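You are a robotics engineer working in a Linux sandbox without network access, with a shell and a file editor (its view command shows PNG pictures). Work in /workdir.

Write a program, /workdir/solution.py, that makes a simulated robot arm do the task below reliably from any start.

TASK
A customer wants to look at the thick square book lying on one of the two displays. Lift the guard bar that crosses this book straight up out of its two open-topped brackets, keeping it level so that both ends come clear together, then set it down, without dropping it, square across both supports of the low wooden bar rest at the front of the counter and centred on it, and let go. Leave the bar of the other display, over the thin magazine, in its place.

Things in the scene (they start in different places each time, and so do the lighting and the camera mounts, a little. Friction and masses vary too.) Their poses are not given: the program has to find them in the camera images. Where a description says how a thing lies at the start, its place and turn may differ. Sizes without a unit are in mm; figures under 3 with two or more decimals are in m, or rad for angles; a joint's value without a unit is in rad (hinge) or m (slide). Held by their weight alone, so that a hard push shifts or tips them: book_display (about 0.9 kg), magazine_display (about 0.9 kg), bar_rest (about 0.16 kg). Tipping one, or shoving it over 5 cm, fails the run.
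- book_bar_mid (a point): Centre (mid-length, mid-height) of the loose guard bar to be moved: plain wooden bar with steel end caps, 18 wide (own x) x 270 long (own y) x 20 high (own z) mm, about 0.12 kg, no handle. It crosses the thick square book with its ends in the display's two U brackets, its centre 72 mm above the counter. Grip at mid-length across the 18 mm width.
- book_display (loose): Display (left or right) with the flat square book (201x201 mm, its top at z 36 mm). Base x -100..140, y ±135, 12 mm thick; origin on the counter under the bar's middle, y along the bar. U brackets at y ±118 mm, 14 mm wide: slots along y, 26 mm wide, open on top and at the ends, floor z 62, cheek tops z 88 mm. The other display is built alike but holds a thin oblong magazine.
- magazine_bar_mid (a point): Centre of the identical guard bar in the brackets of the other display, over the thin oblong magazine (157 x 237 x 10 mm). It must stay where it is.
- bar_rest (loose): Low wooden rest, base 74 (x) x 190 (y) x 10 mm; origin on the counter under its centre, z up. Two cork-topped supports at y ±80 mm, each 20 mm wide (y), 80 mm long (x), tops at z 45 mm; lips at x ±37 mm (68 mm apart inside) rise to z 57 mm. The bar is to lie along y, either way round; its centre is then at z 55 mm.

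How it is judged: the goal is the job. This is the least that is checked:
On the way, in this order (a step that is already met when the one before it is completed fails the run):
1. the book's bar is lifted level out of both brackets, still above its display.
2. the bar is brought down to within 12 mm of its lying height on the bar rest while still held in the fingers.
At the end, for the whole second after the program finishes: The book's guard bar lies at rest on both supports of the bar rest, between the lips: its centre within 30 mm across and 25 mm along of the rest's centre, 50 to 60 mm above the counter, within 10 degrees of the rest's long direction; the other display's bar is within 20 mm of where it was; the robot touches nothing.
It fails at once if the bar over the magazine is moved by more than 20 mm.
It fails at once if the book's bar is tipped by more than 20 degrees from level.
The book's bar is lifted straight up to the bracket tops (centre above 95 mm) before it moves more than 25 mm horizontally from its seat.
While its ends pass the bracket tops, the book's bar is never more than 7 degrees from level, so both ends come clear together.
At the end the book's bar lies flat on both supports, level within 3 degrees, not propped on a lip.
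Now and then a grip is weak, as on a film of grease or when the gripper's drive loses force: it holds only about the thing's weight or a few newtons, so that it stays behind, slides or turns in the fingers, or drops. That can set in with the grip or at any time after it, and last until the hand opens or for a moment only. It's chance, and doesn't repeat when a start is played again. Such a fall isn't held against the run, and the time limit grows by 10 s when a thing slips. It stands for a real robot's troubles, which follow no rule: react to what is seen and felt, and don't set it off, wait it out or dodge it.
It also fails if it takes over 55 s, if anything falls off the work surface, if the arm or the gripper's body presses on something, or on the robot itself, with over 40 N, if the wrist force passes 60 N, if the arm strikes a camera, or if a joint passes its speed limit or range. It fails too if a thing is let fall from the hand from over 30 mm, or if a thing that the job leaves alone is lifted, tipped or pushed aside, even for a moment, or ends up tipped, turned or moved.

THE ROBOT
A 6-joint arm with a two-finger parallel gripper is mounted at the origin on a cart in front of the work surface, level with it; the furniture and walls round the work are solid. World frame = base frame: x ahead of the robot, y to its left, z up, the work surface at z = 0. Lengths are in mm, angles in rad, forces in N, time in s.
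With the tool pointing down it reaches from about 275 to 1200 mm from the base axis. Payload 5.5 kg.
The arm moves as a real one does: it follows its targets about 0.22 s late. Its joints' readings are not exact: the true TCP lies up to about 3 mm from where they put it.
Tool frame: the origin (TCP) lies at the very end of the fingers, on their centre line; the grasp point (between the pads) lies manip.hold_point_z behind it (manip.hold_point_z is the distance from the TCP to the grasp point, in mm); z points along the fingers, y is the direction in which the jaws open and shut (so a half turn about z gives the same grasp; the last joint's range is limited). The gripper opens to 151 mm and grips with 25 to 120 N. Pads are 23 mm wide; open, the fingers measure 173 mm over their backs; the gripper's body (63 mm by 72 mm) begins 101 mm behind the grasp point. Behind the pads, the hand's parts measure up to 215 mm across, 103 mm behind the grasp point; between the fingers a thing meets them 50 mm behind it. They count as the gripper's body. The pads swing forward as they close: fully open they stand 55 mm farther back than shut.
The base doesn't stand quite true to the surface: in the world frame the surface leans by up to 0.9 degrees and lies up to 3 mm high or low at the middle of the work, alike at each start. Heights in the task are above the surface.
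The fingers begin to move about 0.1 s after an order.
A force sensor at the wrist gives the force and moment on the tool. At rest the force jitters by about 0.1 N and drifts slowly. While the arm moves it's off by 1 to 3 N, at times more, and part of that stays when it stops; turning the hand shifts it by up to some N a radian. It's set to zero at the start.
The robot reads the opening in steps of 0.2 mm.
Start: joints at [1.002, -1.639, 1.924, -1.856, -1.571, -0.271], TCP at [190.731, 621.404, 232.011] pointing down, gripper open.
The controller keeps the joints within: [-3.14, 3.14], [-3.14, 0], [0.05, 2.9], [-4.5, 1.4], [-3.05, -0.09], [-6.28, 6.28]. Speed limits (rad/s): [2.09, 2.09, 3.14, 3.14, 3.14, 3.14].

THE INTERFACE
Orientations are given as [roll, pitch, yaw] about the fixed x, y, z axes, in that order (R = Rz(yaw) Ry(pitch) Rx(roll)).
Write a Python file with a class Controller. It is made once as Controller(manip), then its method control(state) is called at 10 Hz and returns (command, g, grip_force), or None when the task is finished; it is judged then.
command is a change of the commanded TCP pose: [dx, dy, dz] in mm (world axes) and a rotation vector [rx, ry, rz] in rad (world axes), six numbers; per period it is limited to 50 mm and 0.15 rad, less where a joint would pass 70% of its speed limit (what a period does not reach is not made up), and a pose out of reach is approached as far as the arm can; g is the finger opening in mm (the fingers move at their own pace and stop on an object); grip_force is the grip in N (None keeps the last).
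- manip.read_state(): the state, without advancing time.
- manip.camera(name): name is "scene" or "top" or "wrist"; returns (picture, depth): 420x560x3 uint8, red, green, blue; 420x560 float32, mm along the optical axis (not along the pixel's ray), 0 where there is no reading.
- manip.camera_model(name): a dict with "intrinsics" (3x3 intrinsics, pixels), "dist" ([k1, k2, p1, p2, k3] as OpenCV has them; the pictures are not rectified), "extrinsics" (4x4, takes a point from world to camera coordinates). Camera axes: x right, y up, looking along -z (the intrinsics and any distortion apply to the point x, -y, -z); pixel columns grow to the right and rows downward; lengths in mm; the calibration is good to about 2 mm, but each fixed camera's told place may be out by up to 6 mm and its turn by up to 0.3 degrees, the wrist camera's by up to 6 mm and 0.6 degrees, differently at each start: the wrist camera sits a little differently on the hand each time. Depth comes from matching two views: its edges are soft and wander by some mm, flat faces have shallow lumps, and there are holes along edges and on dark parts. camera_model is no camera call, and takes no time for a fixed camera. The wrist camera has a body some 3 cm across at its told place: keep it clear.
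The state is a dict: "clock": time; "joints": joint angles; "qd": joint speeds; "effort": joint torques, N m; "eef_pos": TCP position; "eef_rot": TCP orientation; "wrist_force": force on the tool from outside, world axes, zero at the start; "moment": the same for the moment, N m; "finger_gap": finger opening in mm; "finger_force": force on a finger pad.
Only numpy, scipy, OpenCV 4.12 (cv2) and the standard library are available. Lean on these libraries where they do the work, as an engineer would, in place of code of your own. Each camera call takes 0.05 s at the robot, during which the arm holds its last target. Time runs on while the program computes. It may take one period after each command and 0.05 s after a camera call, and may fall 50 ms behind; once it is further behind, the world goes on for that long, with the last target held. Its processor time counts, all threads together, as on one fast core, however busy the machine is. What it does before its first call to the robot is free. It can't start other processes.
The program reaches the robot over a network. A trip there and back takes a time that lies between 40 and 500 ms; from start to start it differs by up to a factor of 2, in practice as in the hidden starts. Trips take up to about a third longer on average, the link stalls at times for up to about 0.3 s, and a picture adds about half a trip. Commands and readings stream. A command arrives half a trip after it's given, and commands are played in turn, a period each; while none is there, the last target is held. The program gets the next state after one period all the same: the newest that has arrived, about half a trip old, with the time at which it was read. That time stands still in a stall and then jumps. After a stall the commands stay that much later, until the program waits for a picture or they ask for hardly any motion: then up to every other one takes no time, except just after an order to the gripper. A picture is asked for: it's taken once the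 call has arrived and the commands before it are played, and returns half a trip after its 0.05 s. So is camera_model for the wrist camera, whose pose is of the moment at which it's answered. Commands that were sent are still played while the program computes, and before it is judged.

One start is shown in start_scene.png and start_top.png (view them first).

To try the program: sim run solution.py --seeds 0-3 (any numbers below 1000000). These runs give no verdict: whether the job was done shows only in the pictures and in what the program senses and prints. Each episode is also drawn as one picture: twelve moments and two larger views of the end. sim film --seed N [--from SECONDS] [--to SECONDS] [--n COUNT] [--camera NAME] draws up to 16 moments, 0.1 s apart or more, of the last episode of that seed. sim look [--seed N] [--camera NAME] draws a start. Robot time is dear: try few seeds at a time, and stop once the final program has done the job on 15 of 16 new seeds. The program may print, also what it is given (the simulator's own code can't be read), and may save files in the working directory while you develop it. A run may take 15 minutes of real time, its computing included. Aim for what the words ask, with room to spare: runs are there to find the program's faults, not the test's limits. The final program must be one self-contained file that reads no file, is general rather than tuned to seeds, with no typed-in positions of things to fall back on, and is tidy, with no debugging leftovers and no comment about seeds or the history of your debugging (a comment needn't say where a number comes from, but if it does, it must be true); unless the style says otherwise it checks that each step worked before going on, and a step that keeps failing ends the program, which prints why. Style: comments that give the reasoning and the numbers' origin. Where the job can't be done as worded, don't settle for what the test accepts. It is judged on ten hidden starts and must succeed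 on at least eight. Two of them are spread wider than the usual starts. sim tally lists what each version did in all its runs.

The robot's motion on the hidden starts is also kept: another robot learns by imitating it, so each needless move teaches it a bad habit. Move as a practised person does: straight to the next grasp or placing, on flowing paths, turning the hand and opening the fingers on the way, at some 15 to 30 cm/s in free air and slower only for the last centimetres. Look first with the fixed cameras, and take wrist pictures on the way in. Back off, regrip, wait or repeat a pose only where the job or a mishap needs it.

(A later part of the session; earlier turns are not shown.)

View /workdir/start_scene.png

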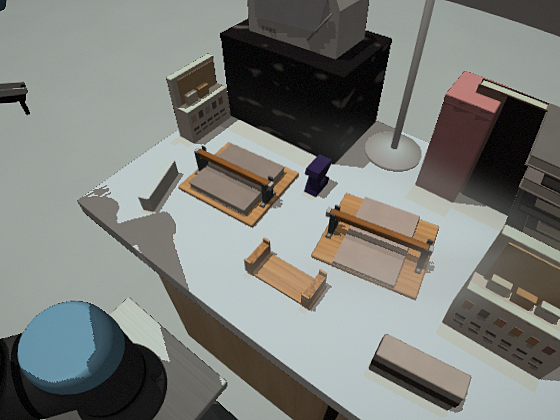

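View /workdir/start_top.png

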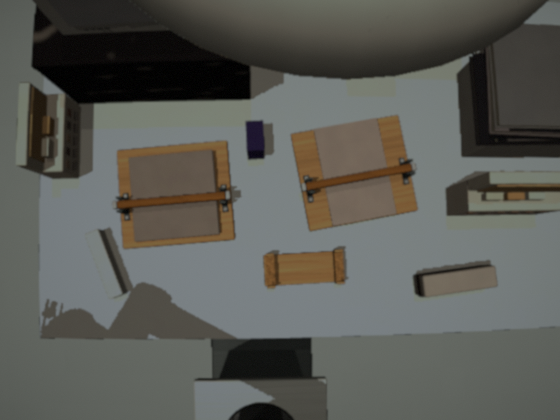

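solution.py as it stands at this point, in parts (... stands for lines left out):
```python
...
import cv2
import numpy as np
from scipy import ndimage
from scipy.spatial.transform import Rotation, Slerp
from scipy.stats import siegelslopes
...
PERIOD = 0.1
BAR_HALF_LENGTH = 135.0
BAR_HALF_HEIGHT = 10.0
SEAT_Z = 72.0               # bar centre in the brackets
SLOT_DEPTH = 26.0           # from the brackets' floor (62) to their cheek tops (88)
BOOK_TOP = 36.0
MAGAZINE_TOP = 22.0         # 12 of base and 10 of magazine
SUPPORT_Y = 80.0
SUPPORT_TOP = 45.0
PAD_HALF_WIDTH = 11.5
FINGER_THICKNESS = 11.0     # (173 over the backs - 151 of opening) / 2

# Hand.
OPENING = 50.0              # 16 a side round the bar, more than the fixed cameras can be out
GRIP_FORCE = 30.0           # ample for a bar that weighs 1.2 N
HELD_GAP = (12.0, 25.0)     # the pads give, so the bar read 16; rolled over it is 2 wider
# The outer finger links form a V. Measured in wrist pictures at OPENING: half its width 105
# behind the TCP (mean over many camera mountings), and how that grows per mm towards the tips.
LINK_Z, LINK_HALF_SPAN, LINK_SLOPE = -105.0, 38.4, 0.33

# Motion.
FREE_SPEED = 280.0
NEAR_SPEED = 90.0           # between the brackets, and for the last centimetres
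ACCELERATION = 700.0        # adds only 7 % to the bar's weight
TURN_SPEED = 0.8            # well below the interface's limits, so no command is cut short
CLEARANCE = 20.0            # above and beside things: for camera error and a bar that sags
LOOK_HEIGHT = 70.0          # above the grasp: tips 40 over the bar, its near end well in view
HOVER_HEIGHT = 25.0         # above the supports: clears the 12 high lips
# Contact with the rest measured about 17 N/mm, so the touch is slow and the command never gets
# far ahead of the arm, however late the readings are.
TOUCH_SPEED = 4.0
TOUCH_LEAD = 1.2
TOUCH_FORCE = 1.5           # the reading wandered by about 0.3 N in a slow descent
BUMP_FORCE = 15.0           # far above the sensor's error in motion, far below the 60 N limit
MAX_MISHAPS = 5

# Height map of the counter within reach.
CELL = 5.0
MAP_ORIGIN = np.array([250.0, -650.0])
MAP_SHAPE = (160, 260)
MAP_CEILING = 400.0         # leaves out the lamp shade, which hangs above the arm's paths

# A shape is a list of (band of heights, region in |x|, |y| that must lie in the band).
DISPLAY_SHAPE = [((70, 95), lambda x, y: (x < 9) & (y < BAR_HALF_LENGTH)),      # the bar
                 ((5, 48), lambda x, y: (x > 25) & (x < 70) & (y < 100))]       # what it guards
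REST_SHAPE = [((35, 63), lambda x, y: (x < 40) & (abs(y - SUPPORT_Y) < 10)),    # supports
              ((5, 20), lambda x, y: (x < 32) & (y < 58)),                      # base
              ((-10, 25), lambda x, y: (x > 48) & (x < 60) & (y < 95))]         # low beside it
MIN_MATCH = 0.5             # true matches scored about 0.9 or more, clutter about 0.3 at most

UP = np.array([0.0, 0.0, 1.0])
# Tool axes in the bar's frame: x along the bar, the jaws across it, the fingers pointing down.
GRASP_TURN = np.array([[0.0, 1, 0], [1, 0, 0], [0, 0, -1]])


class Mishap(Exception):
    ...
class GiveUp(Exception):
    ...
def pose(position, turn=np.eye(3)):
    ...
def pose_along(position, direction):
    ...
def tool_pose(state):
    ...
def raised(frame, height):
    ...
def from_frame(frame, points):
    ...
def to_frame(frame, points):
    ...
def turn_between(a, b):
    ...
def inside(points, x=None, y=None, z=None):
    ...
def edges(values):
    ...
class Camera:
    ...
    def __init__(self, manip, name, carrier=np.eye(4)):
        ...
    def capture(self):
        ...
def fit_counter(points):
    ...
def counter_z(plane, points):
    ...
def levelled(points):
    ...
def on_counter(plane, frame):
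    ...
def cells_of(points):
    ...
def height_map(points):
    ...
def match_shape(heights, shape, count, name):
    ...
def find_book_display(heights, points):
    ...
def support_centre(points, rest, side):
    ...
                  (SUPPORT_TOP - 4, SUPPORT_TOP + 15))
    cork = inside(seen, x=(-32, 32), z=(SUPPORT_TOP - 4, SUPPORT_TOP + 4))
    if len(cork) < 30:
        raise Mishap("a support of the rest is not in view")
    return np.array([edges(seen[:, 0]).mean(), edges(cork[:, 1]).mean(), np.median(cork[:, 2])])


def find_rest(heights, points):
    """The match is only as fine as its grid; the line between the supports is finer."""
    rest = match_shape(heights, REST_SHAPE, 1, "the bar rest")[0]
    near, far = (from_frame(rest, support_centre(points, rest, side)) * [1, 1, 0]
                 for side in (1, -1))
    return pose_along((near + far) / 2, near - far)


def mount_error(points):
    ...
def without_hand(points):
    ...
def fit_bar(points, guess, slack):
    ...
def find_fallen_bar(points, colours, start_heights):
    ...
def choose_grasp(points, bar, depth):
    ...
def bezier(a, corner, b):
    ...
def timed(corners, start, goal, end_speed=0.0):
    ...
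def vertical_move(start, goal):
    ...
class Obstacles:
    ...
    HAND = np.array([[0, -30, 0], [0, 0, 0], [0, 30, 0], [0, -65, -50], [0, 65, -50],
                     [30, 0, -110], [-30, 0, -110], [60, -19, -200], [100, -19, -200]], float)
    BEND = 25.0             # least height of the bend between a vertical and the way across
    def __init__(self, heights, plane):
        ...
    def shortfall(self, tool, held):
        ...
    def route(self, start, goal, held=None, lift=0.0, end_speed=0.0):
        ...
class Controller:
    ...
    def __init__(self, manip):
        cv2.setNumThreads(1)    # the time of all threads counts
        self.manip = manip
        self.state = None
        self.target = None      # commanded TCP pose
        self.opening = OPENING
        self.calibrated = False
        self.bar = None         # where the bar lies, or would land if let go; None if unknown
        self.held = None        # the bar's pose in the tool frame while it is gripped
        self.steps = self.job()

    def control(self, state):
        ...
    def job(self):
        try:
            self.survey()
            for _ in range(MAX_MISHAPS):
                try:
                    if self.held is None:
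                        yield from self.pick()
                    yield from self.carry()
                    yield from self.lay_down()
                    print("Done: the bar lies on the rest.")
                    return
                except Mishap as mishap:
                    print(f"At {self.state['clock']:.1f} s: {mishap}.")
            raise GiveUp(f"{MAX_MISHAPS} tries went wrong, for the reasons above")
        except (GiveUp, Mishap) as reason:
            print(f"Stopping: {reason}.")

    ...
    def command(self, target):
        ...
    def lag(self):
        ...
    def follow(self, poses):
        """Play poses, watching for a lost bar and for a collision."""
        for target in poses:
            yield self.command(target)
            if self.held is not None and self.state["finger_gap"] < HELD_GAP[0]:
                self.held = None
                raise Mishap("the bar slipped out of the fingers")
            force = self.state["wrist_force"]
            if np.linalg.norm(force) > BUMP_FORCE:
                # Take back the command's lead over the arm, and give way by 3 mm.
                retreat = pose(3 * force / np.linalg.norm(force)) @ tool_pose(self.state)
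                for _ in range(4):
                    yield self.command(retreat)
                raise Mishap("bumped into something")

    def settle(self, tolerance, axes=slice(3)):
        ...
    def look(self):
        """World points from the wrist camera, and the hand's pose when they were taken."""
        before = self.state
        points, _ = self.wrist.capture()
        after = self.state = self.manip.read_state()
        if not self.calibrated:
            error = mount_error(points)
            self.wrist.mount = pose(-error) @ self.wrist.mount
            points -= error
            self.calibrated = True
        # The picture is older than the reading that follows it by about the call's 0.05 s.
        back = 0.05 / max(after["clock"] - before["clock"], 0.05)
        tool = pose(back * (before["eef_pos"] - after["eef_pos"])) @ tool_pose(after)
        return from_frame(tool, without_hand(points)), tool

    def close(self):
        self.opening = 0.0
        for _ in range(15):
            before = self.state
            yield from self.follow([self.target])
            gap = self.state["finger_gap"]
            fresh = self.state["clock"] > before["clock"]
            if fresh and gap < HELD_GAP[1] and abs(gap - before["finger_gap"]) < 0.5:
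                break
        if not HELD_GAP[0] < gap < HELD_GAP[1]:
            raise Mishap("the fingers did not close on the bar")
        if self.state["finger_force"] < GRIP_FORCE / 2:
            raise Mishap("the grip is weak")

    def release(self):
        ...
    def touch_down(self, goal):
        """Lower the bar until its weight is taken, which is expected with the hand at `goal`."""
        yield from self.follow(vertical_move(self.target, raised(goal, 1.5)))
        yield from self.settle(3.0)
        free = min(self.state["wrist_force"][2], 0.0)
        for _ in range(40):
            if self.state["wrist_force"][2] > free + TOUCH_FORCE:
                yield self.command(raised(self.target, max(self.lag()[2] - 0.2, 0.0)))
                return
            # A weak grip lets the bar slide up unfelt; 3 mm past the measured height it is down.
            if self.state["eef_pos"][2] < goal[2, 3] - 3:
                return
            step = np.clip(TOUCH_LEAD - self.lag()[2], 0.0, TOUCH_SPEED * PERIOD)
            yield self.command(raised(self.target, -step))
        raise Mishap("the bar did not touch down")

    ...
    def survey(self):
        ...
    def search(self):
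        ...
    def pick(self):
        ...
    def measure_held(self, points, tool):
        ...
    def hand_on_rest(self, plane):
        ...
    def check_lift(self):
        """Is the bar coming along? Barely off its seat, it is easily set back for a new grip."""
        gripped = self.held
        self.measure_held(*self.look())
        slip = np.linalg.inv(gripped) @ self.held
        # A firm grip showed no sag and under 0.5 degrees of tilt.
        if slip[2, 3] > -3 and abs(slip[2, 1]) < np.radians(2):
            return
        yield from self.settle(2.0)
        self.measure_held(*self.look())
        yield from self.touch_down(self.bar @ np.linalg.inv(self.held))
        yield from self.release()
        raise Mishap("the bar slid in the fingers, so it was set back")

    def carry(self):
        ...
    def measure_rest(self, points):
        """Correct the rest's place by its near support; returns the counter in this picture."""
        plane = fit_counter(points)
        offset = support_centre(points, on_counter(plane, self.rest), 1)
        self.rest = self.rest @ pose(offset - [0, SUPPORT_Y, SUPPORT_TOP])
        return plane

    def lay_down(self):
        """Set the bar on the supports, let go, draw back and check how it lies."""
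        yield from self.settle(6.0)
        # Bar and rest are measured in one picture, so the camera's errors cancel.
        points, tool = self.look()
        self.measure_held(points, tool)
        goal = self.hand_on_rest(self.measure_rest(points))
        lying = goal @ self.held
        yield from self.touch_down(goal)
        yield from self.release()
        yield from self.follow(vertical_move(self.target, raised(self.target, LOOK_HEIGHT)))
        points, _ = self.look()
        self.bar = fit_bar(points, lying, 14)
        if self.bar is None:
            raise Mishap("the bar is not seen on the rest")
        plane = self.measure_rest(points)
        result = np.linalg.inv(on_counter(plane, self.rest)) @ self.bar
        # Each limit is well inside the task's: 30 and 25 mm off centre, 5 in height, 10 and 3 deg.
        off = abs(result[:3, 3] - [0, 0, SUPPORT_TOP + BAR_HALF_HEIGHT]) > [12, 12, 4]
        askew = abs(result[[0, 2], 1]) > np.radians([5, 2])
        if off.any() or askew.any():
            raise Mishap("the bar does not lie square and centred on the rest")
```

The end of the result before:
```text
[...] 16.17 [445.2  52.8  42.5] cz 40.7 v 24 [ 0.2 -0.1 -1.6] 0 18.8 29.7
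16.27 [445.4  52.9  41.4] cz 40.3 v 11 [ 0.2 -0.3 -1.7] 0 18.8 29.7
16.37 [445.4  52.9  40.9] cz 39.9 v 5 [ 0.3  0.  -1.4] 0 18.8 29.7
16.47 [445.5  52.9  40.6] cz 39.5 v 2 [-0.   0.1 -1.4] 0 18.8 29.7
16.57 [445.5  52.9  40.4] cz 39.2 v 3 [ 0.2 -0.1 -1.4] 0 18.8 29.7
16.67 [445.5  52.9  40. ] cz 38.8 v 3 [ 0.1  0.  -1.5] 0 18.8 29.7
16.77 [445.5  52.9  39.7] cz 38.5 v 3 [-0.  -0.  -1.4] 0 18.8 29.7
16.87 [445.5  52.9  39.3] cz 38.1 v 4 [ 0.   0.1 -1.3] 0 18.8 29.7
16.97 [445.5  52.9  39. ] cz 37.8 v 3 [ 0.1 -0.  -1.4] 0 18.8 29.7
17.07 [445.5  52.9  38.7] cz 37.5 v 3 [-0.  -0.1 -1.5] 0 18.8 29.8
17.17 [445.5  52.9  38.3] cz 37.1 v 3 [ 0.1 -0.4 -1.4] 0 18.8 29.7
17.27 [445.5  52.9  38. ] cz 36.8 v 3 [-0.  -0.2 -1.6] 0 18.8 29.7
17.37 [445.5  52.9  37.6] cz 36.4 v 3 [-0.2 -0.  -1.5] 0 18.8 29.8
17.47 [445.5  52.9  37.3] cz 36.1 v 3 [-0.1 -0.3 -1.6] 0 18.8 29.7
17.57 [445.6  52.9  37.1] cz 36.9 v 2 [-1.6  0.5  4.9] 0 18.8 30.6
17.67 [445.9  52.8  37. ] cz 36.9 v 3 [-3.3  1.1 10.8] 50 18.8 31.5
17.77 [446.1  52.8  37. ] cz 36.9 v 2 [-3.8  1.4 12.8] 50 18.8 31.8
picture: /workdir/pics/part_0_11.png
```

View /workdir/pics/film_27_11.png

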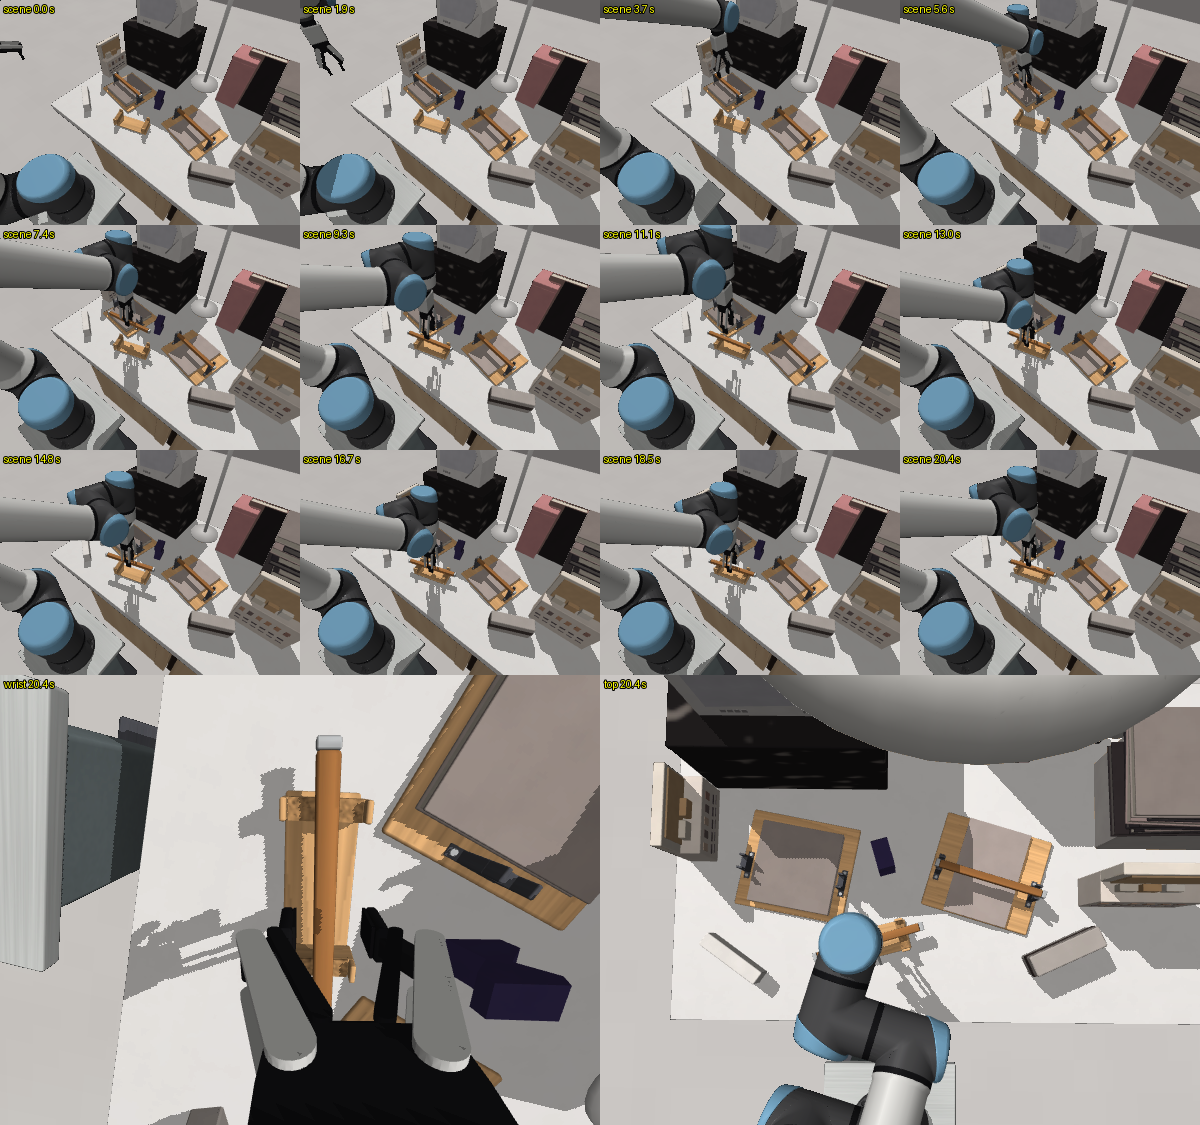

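```bash
cd /workdir; python3 - <<'E'
s=open('solution.py').read()
def rep(a,b):
    global s
    assert s.count(a)==1,a
    s=s.replace(a,b)
rep("""    def close(self):
        self.opening = 0.0
        for _ in range(15):
            before = self.state
            yield from self.follow([self.target])
""","""    def close(self):
        \"\"\"Grip. The pads meet the bar with a brief jolt, so the force is not watched here.\"\"\"
        self.opening = 0.0
        for _ in range(15):
            before = self.state
            yield self.command(self.target)
""")
rep("BUMP_FORCE = 15.0           # far above the sensor's error in motion, far below the 60 N limit","BUMP_FORCE = 20.0           # far above the sensor's error in motion, a third of the 60 N limit")
rep("""        # The picture is older than the reading that follows it by about the call's 0.05 s.
        back = 0.05 / max(after["clock"] - before["clock"], 0.05)
""","""        back = PICTURE_AGE / max(after["clock"] - before["clock"], PICTURE_AGE)
""")
rep("""
# Motion.
""","""# A wrist picture is this much older than the reading that follows it; found by comparing the
# bar's height as seen from a rising and from a sinking hand.
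PICTURE_AGE = 0.08

# Motion.
""")
rep("raised(goal, 1.5)","raised(goal, TOUCH_LEAD)")
rep("""            # A weak grip lets the bar slide up unfelt; 3 mm past the measured height it is down.
            if self.state["eef_pos"][2] < goal[2, 3] - 3:""","""            # A weak grip lets the bar slide up unfelt. 4 mm past the measured height it is down,
            # even if it has rolled over and is 2 less high.
            if self.state["eef_pos"][2] < goal[2, 3] - 4:""")
rep('''def find_rest(''','''def support_turn(points, rest):
    """How far the near support is turned from square, by the line between its two ends."""
    top = inside(to_frame(rest, points), y=(SUPPORT_Y - 26, SUPPORT_Y + 26),
                 z=(SUPPORT_TOP - 3, SUPPORT_TOP + 3))
    ends = [inside(top, x=(-32, -16)), inside(top, x=(16, 32))]
    if min(map(len, ends)) < 60:
        return 0.0
    left, right = (np.array([np.median(end[:, 0]), edges(end[:, 1]).mean()]) for end in ends)
    return np.arctan2(right[1] - left[1], right[0] - left[0])


def find_rest(''')
rep("""        offset = support_centre(points, on_counter(plane, self.rest), 1)
        self.rest = self.rest @ pose(offset - [0, SUPPORT_Y, SUPPORT_TOP])
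        return plane
""","""        support = np.array([0, SUPPORT_Y, SUPPORT_TOP])
        for _ in range(2):      # the first window may cut off part of a support that is far out
            centre = support_centre(points, on_counter(plane, self.rest), 1)
            self.rest = self.rest @ pose(centre - support)
        # One support gives the turn less well than the survey did with two, so it only counts
        # when it is large: a falling bar has knocked the rest round.
        turn = support_turn(points, on_counter(plane, self.rest))
        if abs(turn) > np.radians(3):
            about_support = pose(support, Rotation.from_euler("z", turn).as_matrix())
            self.rest = self.rest @ about_support @ pose(-support)
        return plane
""")
open('solution.py','w').write(s)
w=open('wrap.txt').read()
w=w.replace("class Spy:","_st=support_turn\ndef support_turn(p,r):\n    e=_st(p,r);print('turn %.1f'%np.degrees(e),end='; ');return e\nclass Spy:")
open('wrap.txt','w').write(w)
w=open('inj.txt').read()
w=w.replace("MODES[int(s.b0[0,3])]","MODES[min(MODES,key=lambda k:np.linalg.norm(s.b0[:2,3]-k))]").replace("{575:0,600:.5,550:.3,640:.97}","{(575,230):.35,(640,-235):.97,(670,-195):.35,(645,170):.6}")
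open('inj.txt','w').write(w)
E
cat solution.py wrap.txt inj.txt > inj.py; sim run inj.py --seeds 3,4,10,13
```

```text
seed 3: ran (20.94 s, 0.54 s of it while the program computed)
  peaks (forces smoothed over 0.04 s; joint_speed as a share of its limit): {'wrist_N': 11.7, 'joint_speed': 0.29}
  printed:
    data/r665_-195.pkl [ 665.  -195.    72.4] yaw -0.0 tilt 0.3 rest [412.7 123.9   0. ] yaw -17.0 tilt 0.0
    mount [ 0.1  0.6 -2.4]
    6.8 gripped [2.2 1.6 1.6] yaw 1.4 tilt 0.3 z 74.0 [-1.1  0.5  5.4] 31.1
    inject 0.35
    7.2 held [-0.2  0.1 -1.4] yaw -0.0 tilt -0.1 lag [ -0.2   0.1 -10.1] 30.2
    At 9.0 s: the bar slipped out of the fingers.
    14.4 gripped [-152.6  186.5  -59.4] yaw -2.2 tilt 0.3 z 14.0 [-2.5  1.   9.6] 31.7
    14.8 held [ -0.2  -0.  -14.3] yaw -0.1 tilt 0.0 lag [ -0.2   0.1 -10.1] 30.2
    16.6 held [ -0.4  -0.6 -14.3] yaw -0.2 tilt -0.0 lag [ 0.3 -0.6  1.1] 30.2
    turn -0.4; 18.3 touch err -0.8 [-3.1 -0.   9.9]
    turn -0.9; Done: the bar lies on the rest.
    result [ 0.4 -0.9 58.5] yaw 0.1 tilt 0.2 rest corr [ 1.6  1.6 -0.1]
seed 4: ran (19.62 s, 0.56 s of it while the program computed)
  peaks (forces smoothed over 0.04 s; joint_speed as a share of its limit): {'wrist_N': 9.51, 'joint_speed': 0.25}
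  printed:
    data/r645_175.pkl [645.  175.   72.1] yaw -10.0 tilt 0.4 rest [ 494.4 -176.3    0. ] yaw 7.2 tilt 0.0
    mount [0.2 0.7 4.9]
    5.6 gripped [ 5.3 -6.9  5.1] yaw 0.2 tilt -0.0 z 77.2 [-0.8 -0.   5.6] 30.9
    inject 0.6
    6.0 held [-0.1  0.  -1.5] yaw 0.2 tilt -0.1 lag [ -0.2   0.  -10.6] 29.9
    At 8.1 s: the bar slipped out of the fingers.
    13.3 gripped [ -84.6 -309.7  -13.4] yaw 7.9 tilt 14.8 z 56.3 [-0.  -0.3  4.2] 30.7
    13.8 held [ -0.4   0.2 -14.8] yaw 0.4 tilt -0.4 lag [-0.1  0.1 -9.4] 30.1
    15.4 held [ -0.1   0.2 -14.6] yaw 0.5 tilt -0.5 lag [-0.1  0.5  1.2] 30.1
    turn -0.5; 17.0 touch err -0.3 [-2.   1.7  8.6]
    turn 0.5; Done: the bar lies on the rest.
    result [-0.6 -0.5 59.4] yaw -0.2 tilt 0.1 rest corr [ 7.8 -1.3 -0.1]
seed 10: ran (20.58 s, 0.54 s of it while the program computed)
  peaks (forces smoothed over 0.04 s; joint_speed as a share of its limit): {'wrist_N': 11.26, 'joint_speed': 0.32}
  printed:
    data/r575_230.pkl [575. 230.  80.] yaw -10.0 tilt 0.7 rest [ 463.2 -196.3    0. ] yaw -9.4 tilt 0.0
    mount [-4.2 -3.4  3.1]
    5.6 gripped [-1.8 -6.1 -2.5] yaw 1.6 tilt -0.1 z 77.4 [-1.2 -0.2  5.7] 30.7
    inject 0.35
    6.1 held [ 0.2 -0.7 -0.8] yaw 0.2 tilt -0.0 lag [-0.1 -0.  -9.1] 29.8
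    At 8.0 s: the bar slipped out of the fingers.
    13.8 gripped [ -47.4 -265.4  -31.2] yaw 4.2 tilt -8.6 z 45.6 [-1.7  1.   6. ] 30.2
    14.2 held [-0.2  0.5 -0.8] yaw -0.1 tilt -0.0 lag [-0.1  0.  -9.3] 29.7
    16.1 held [ 0.  -0.3 -0.9] yaw -0.0 tilt 0.1 lag [-0.   0.8  1.2] 29.7
    turn -1.0; 17.9 touch err -0.7 [-1.9  2.1  8.6]
    turn -0.1; Done: the bar lies on the rest.
    result [ 0.6  1.  54.4] yaw 0.0 tilt 0.1 rest corr [ 2.5 -3.1  0. ]
seed 13: ran (21.62 s, 0.55 s of it while the program computed)
  peaks (forces smoothed over 0.04 s; joint_speed as a share of its limit): {'wrist_N': 13.57, 'joint_speed': 0.3}
  printed:
    data/r640_-235.pkl [ 640.  -235.    76.5] yaw -5.0 tilt 0.5 rest [438.  104.2   0. ] yaw -9.2 tilt 0.0
    mount [-0.1  4.1 -3. ]
    7.0 gripped [-1.2  1.2 -4.2] yaw -0.8 tilt 0.6 z 72.4 [-0.9  0.5  5. ] 31.0
    inject 0.97
    7.4 held [ 0.1 -0.5 -0.9] yaw 0.1 tilt -0.1 lag [ -0.2   0.1 -10.5] 30.1
    10.0 held [  0.3   0.7 -32.9] yaw -0.3 tilt 0.6 lag [ 0.3 -0.6  1.4] 0.0
    turn -0.1; At 10.4 s: the bar slipped out of the fingers.
    15.5 gripped [-230.2  319.1  -19. ] yaw -5.5 tilt 0.5 z 60.3 [-1.3  0.3  6.5] 30.2
    15.9 held [ 0.1 -0.1 -1.2] yaw 0.0 tilt -0.1 lag [-0.2  0.  -9.7] 29.7
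    17.3 held [-0.  -0.5 -1.3] yaw 0.0 tilt -0.1 lag [-0.2  0.   1.2] 29.7
    turn -0.5; 19.0 touch err -0.5 [-4.1  0.4 12.3]
    turn 0.0; Done: the bar lies on the rest.
    result [ 0.6  0.8 51.5] yaw 0.0 tilt 0.5 rest corr [ 2.5  3.  -0. ]
seed 3 drawn, picture: /workdir/pics/film_31_3.png
seed 4 drawn, picture: /workdir/pics/film_31_4.png
seed 10 drawn, picture: /workdir/pics/film_31_10.png
seed 13 drawn, picture: /workdir/pics/film_31_13.png
4 run
```

```bash
cd /workdir; python3 - <<'E'
s=open('solution.py').read()
def rep(a,b):
    global s
    assert s.count(a)==1,a
    s=s.replace(a,b)
rep("""            yield self.command(target)
            if self.held is not None and self.state["finger_gap"] < HELD_GAP[0]:
                self.held = None
                raise Mishap("the bar slipped out of the fingers")
""","""            if self.held is not None and self.state["finger_gap"] < HELD_GAP[0]:
                # Stop sinking at once, or the shut fingers may come down on the fallen bar.
                self.held = None
                yield self.command(raised(self.target, max(self.lag()[2], 0.0)))
                raise Mishap("the bar slipped out of the fingers")
            yield self.command(target)
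""")
rep("HOVER_HEIGHT = 25.0         # above the supports: clears the 12 high lips\n","""# The bar's height over the supports for the last look. It clears the 12 high lips, and puts the
# tips about level with the top of a bar that has slipped down onto the rest.
HOVER_HEIGHT = 27.0
""")
rep("""        # A firm grip showed no sag and under 0.5 degrees of tilt.
        if slip[2, 3] > -3 and""","""        # With a firm grip this read under 2 mm of sag and about 0.5 degrees of tilt at most.
        if slip[2, 3] > -4.5 and""")
rep("MIN_MATCH = 0.5             #","MIN_MATCH = 0.45            #")
rep("""                    print("Done: the bar lies on the rest.")
""","")
rep("""            raise Mishap("the bar does not lie square and centred on the rest")
""","""            raise Mishap("the bar does not lie square and centred on the rest")
        print(f"Done: the bar lies on the rest, {np.hypot(*result[:2, 3]):.1f} mm off centre "
              f"and {np.degrees(abs(result[2, 1])):.1f} degrees from level.")
""")
rep("        self.calibrated = False\n","""        self.calibrated = False
        # Set by the survey. `rest` is in heights above the counter, which `plane` describes.
        self.home = self.wrist = self.fixed = None
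        self.plane = self.rest = self.start_heights = self.obstacles = None
""")
rep("""# behind the TCP (mean over many camera mountings), and how that grows per mm towards the tips.""","""# behind the TCP (set so that wrist and fixed cameras agree, on average, on the counter's height),
# and how that grows per mm towards the tips.""")
rep("GRIP_FORCE = 30.0 ","GRIP_FORCE = 30.0 ")
rep("so the bar read 16; rolled over it is 2 wider","so the bar read 16 to 17, or 19 rolled over")
open('solution.py','w').write(s)
E
awk 'length>100' solution.py; sim run solution.py --seeds 100-107
```

```text
seed 100: ran (12.86 s, 0.42 s of it while the program computed)
  peaks (forces smoothed over 0.04 s; joint_speed as a share of its limit): {'wrist_N': 11.49, 'joint_speed': 0.31}
  printed:
    Done: the bar lies on the rest, 1.4 mm off centre and 0.0 degrees from level.
seed 101: ran (13.58 s, 0.41 s of it while the program computed)
  peaks (forces smoothed over 0.04 s; joint_speed as a share of its limit): {'wrist_N': 9.77, 'joint_speed': 0.31}
  printed:
    Done: the bar lies on the rest, 0.2 mm off centre and 0.0 degrees from level.
seed 102: ran (12.41 s, 0.44 s of it while the program computed)
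  peaks (forces smoothed over 0.04 s; joint_speed as a share of its limit): {'wrist_N': 11.89, 'joint_speed': 0.28}
  printed:
    Done: the bar lies on the rest, 1.8 mm off centre and 0.0 degrees from level.
seed 103: ran (19.52 s, 0.42 s of it while the program computed)
  peaks (forces smoothed over 0.04 s; joint_speed as a share of its limit): {'wrist_N': 11.89, 'joint_speed': 0.28}
  printed:
    At 9.3 s: the bar slid in the fingers, so it was set back.
    Done: the bar lies on the rest, 0.9 mm off centre and 0.0 degrees from level.
seed 104: ran (12.7 s, 0.39 s of it while the program computed)
  peaks (forces smoothed over 0.04 s; joint_speed as a share of its limit): {'wrist_N': 14.0, 'joint_speed': 0.25}
  printed:
    Done: the bar lies on the rest, 1.1 mm off centre and 0.0 degrees from level.
seed 105: ran (12.74 s, 0.41 s of it while the program computed)
  peaks (forces smoothed over 0.04 s; joint_speed as a share of its limit): {'wrist_N': 10.67, 'joint_speed': 0.26}
  printed:
    Done: the bar lies on the rest, 1.4 mm off centre and 0.0 degrees from level.
seed 106: ran (13.69 s, 0.43 s of it while the program computed)
  peaks (forces smoothed over 0.04 s; joint_speed as a share of its limit): {'wrist_N': 15.21, 'joint_speed': 0.3}
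  printed:
    Done: the bar lies on the rest, 1.1 mm off centre and 0.0 degrees from level.
seed 107: ran (13.27 s, 0.4 s of it while the program computed)
  peaks (forces smoothed over 0.04 s; joint_speed as a share of its limit): {'wrist_N': 6.91, 'joint_speed': 0.26}
  printed:
    Done: the bar lies on the rest, 1.3 mm off centre and 0.0 degrees from level.
seed 100 drawn, picture: /workdir/pics/film_39_100.png
seed 101 drawn, picture: /workdir/pics/film_39_101.png
seed 102 drawn, picture: /workdir/pics/film_39_102.png
seed 103 drawn, picture: /workdir/pics/film_39_103.png
seed 104 drawn, picture: /workdir/pics/film_39_104.png
seed 105 drawn, picture: /workdir/pics/film_39_105.png
seed 106 drawn, picture: /workdir/pics/film_39_106.png
seed 107 drawn, picture: /workdir/pics/film_39_107.png
8 run
```

```bash
cd /workdir; p=$(sim film --seed 103 --from 5.5 --to 10 --n 16 --camera wrist | awk '{print $NF}'); cp $p a.png; p=$(sim film --seed 103 --from 5.5 --to 10 --n 16 | awk '{print $NF}'); cp $p b.png; sim tally
```

View /workdir/a.png

View /workdir/b.png

```text
version 1, grab.py: 8 runs, on seeds 0-7; peak wrist force 0 N, highest fall 0 mm, largest shift of a thing to be left alone 0 mm
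version 2, probe.py: 3 runs, on seeds 0-2; peak wrist force 47 N, highest fall 0 mm, largest shift of a thing to be left alone 0 mm
version 3, dbg.py: 4 runs, on seeds 3-6; peak wrist force 12 N, highest fall 0 mm, largest shift of a thing to be left alone 0 mm
version 4, dbg.py: 8 runs, on seeds 10-17; peak wrist force 15 N, highest fall 0 mm, largest shift of a thing to be left alone 0 mm
version 5, inj.py: 4 runs, on seeds 10-13; peak wrist force 15 N, highest fall 47 mm, largest shift of a thing to be left alone 0 mm
version 6, inj.py: 4 runs, on seeds 3-4,10,13; peak wrist force 14 N, highest fall 74 mm, largest shift of a thing to be left alone 0 mm
version 7, solution.py as it stands: 8 runs, on seeds 100-107; peak wrist force 15 N, highest fall 0 mm, largest shift of a thing to be left alone 0 mm
```

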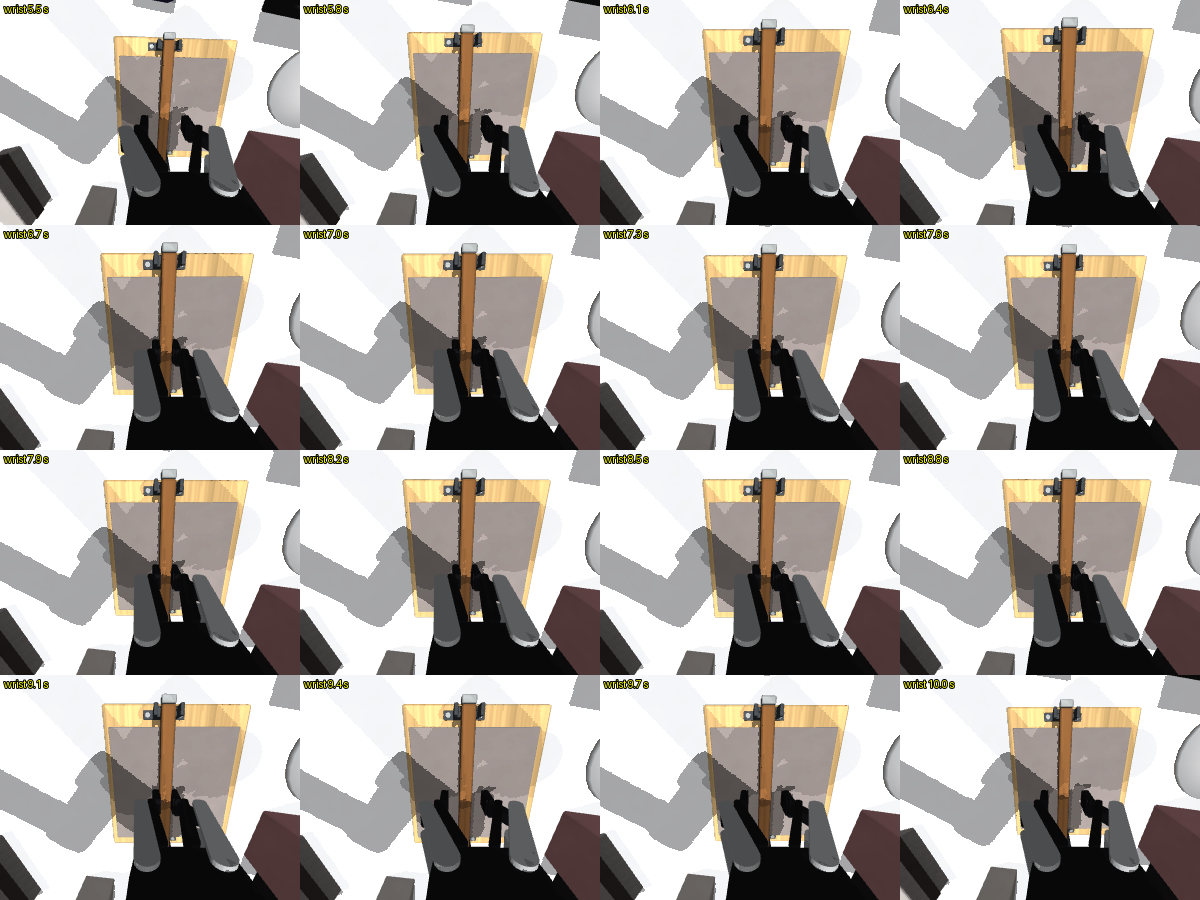

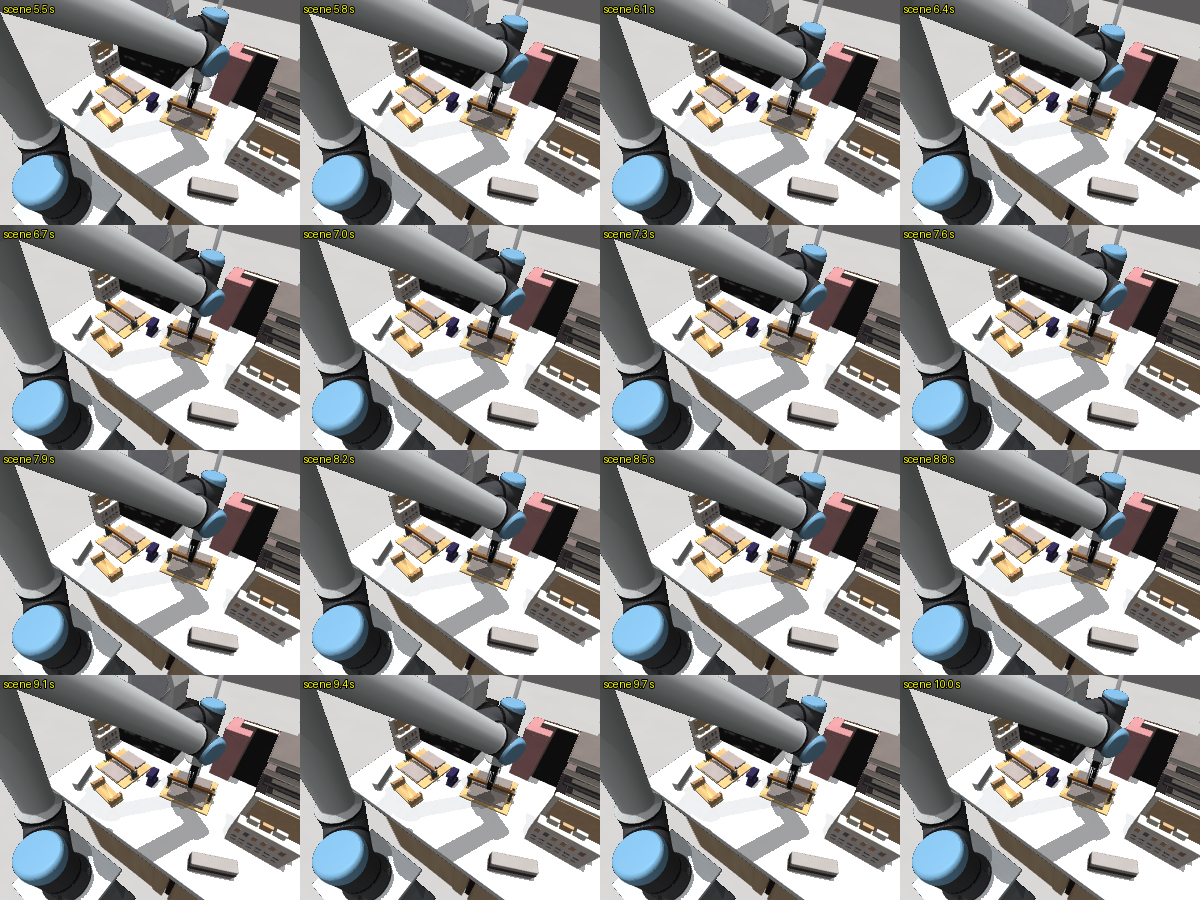

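```bash
cd /workdir; sim run solution.py --seeds 108-115 | grep -v drawn; sim tally | tail -1; python3 - <<'E'
import cv2,glob,numpy as np
t=[]
for s in range(100,116):
    im=cv2.resize(cv2.imread(glob.glob(f'pics/film_*_{s}.png')[0])[675:],(720,270),interpolation=cv2.INTER_AREA);cv2.putText(im,str(s),(5,260),0,.7,(0,0,255),2);t.append(im)
t+=[t[0]*0]*2
cv2.imwrite('ends.png',np.vstack([np.hstack(t[i:i+3]) for i in range(0,18,3)]))
E
```

View /workdir/ends.png

```text
seed 108: ran (18.31 s, 0.42 s of it while the program computed)
  peaks (forces smoothed over 0.04 s; joint_speed as a share of its limit): {'wrist_N': 10.7, 'joint_speed': 0.26}
  printed:
    At 8.6 s: the bar slid in the fingers, so it was set back.
    Done: the bar lies on the rest, 1.3 mm off centre and 0.1 degrees from level.
seed 109: ran (13.93 s, 0.43 s of it while the program computed)
  peaks (forces smoothed over 0.04 s; joint_speed as a share of its limit): {'wrist_N': 13.31, 'joint_speed': 0.31}
  printed:
    Done: the bar lies on the rest, 1.6 mm off centre and 0.0 degrees from level.
seed 110: ran (14.01 s, 0.44 s of it while the program computed)
  peaks (forces smoothed over 0.04 s; joint_speed as a share of its limit): {'wrist_N': 10.58, 'joint_speed': 0.3}
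  printed:
    Done: the bar lies on the rest, 0.7 mm off centre and 0.0 degrees from level.
seed 111: ran (12.8 s, 0.42 s of it while the program computed)
  peaks (forces smoothed over 0.04 s; joint_speed as a share of its limit): {'wrist_N': 9.34, 'joint_speed': 0.24}
  printed:
    Done: the bar lies on the rest, 0.6 mm off centre and 0.0 degrees from level.
seed 112: ran (12.47 s, 0.41 s of it while the program computed)
  peaks (forces smoothed over 0.04 s; joint_speed as a share of its limit): {'wrist_N': 6.35, 'joint_speed': 0.23}
  printed:
    Done: the bar lies on the rest, 1.1 mm off centre and 0.0 degrees from level.
seed 113: ran (12.78 s, 0.4 s of it while the program computed)
  peaks (forces smoothed over 0.04 s; joint_speed as a share of its limit): {'wrist_N': 13.9, 'joint_speed': 0.26}
  printed:
    Done: the bar lies on the rest, 1.9 mm off centre and 0.0 degrees from level.
seed 114: ran (14.14 s, 0.44 s of it while the program computed)
  peaks (forces smoothed over 0.04 s; joint_speed as a share of its limit): {'wrist_N': 10.66, 'joint_speed': 0.33}
  printed:
    Done: the bar lies on the rest, 1.0 mm off centre and 0.0 degrees from level.
seed 115: ran (14.86 s, 0.42 s of it while the program computed)
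  peaks (forces smoothed over 0.04 s; joint_speed as a share of its limit): {'wrist_N': 13.04, 'joint_speed': 0.32}
  printed:
    Done: the bar lies on the rest, 1.4 mm off centre and 0.0 degrees from level.
8 run
version 7, solution.py as it stands: 16 runs, on seeds 100-115; peak wrist force 15 N, highest fall 0 mm, largest shift of a thing to be left alone 0 mm
```

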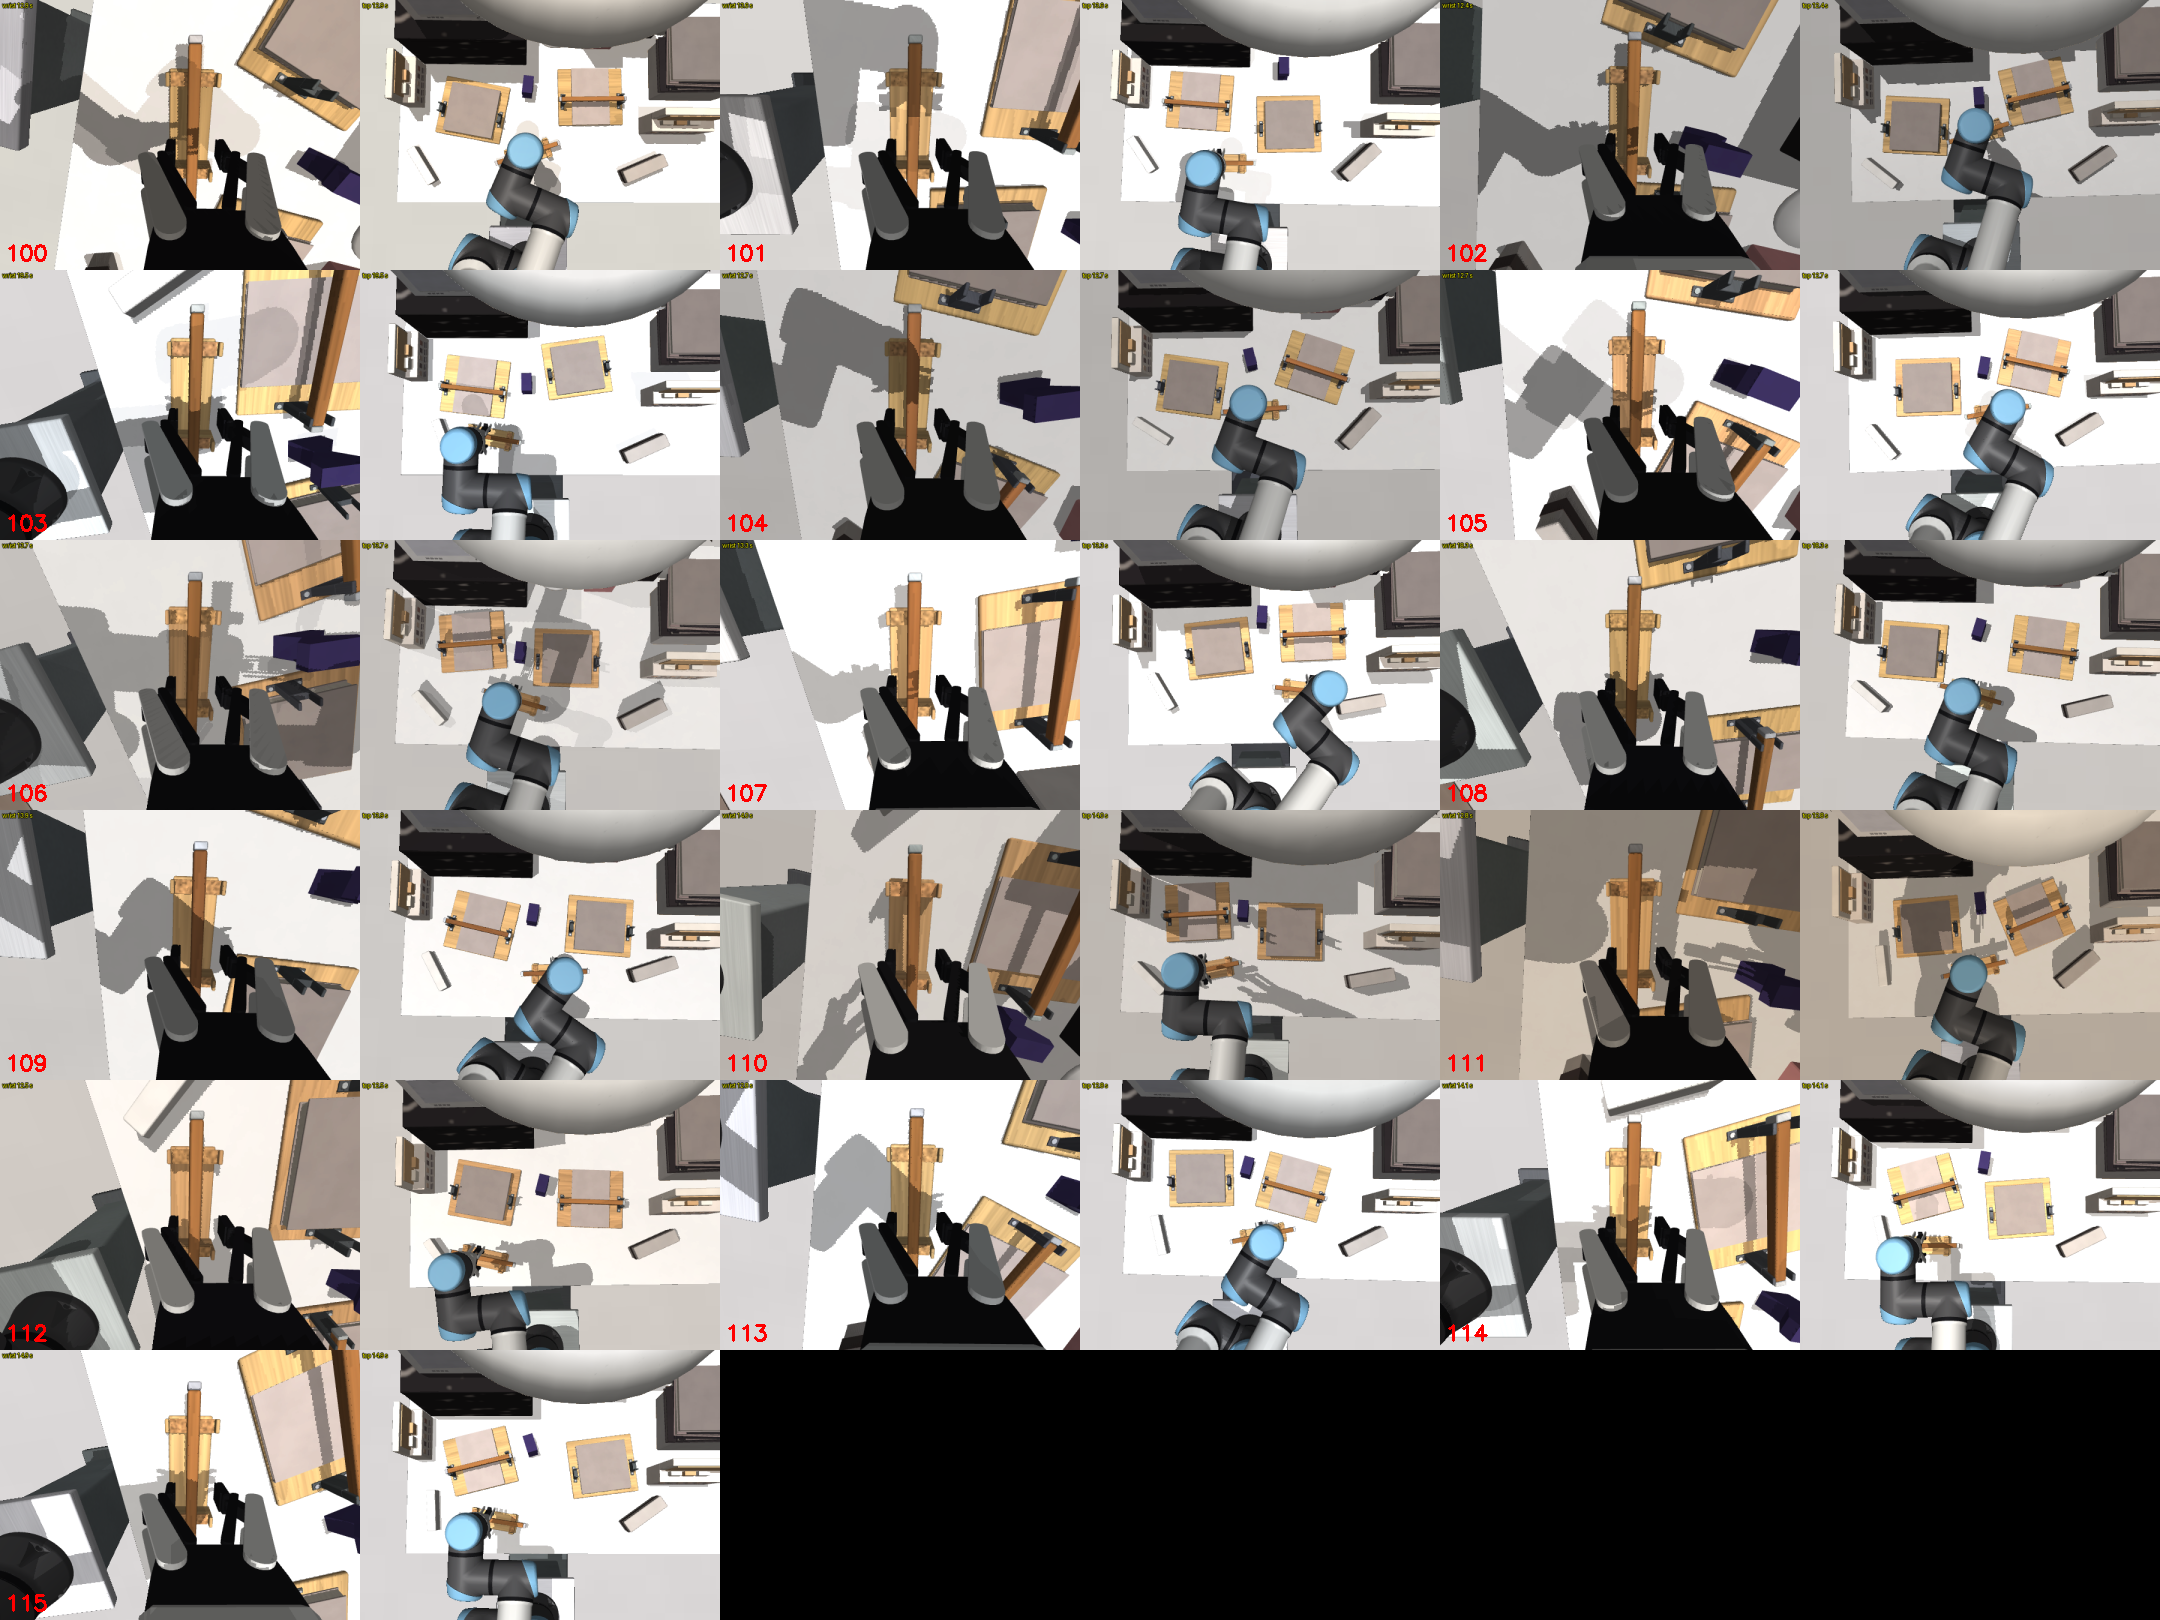

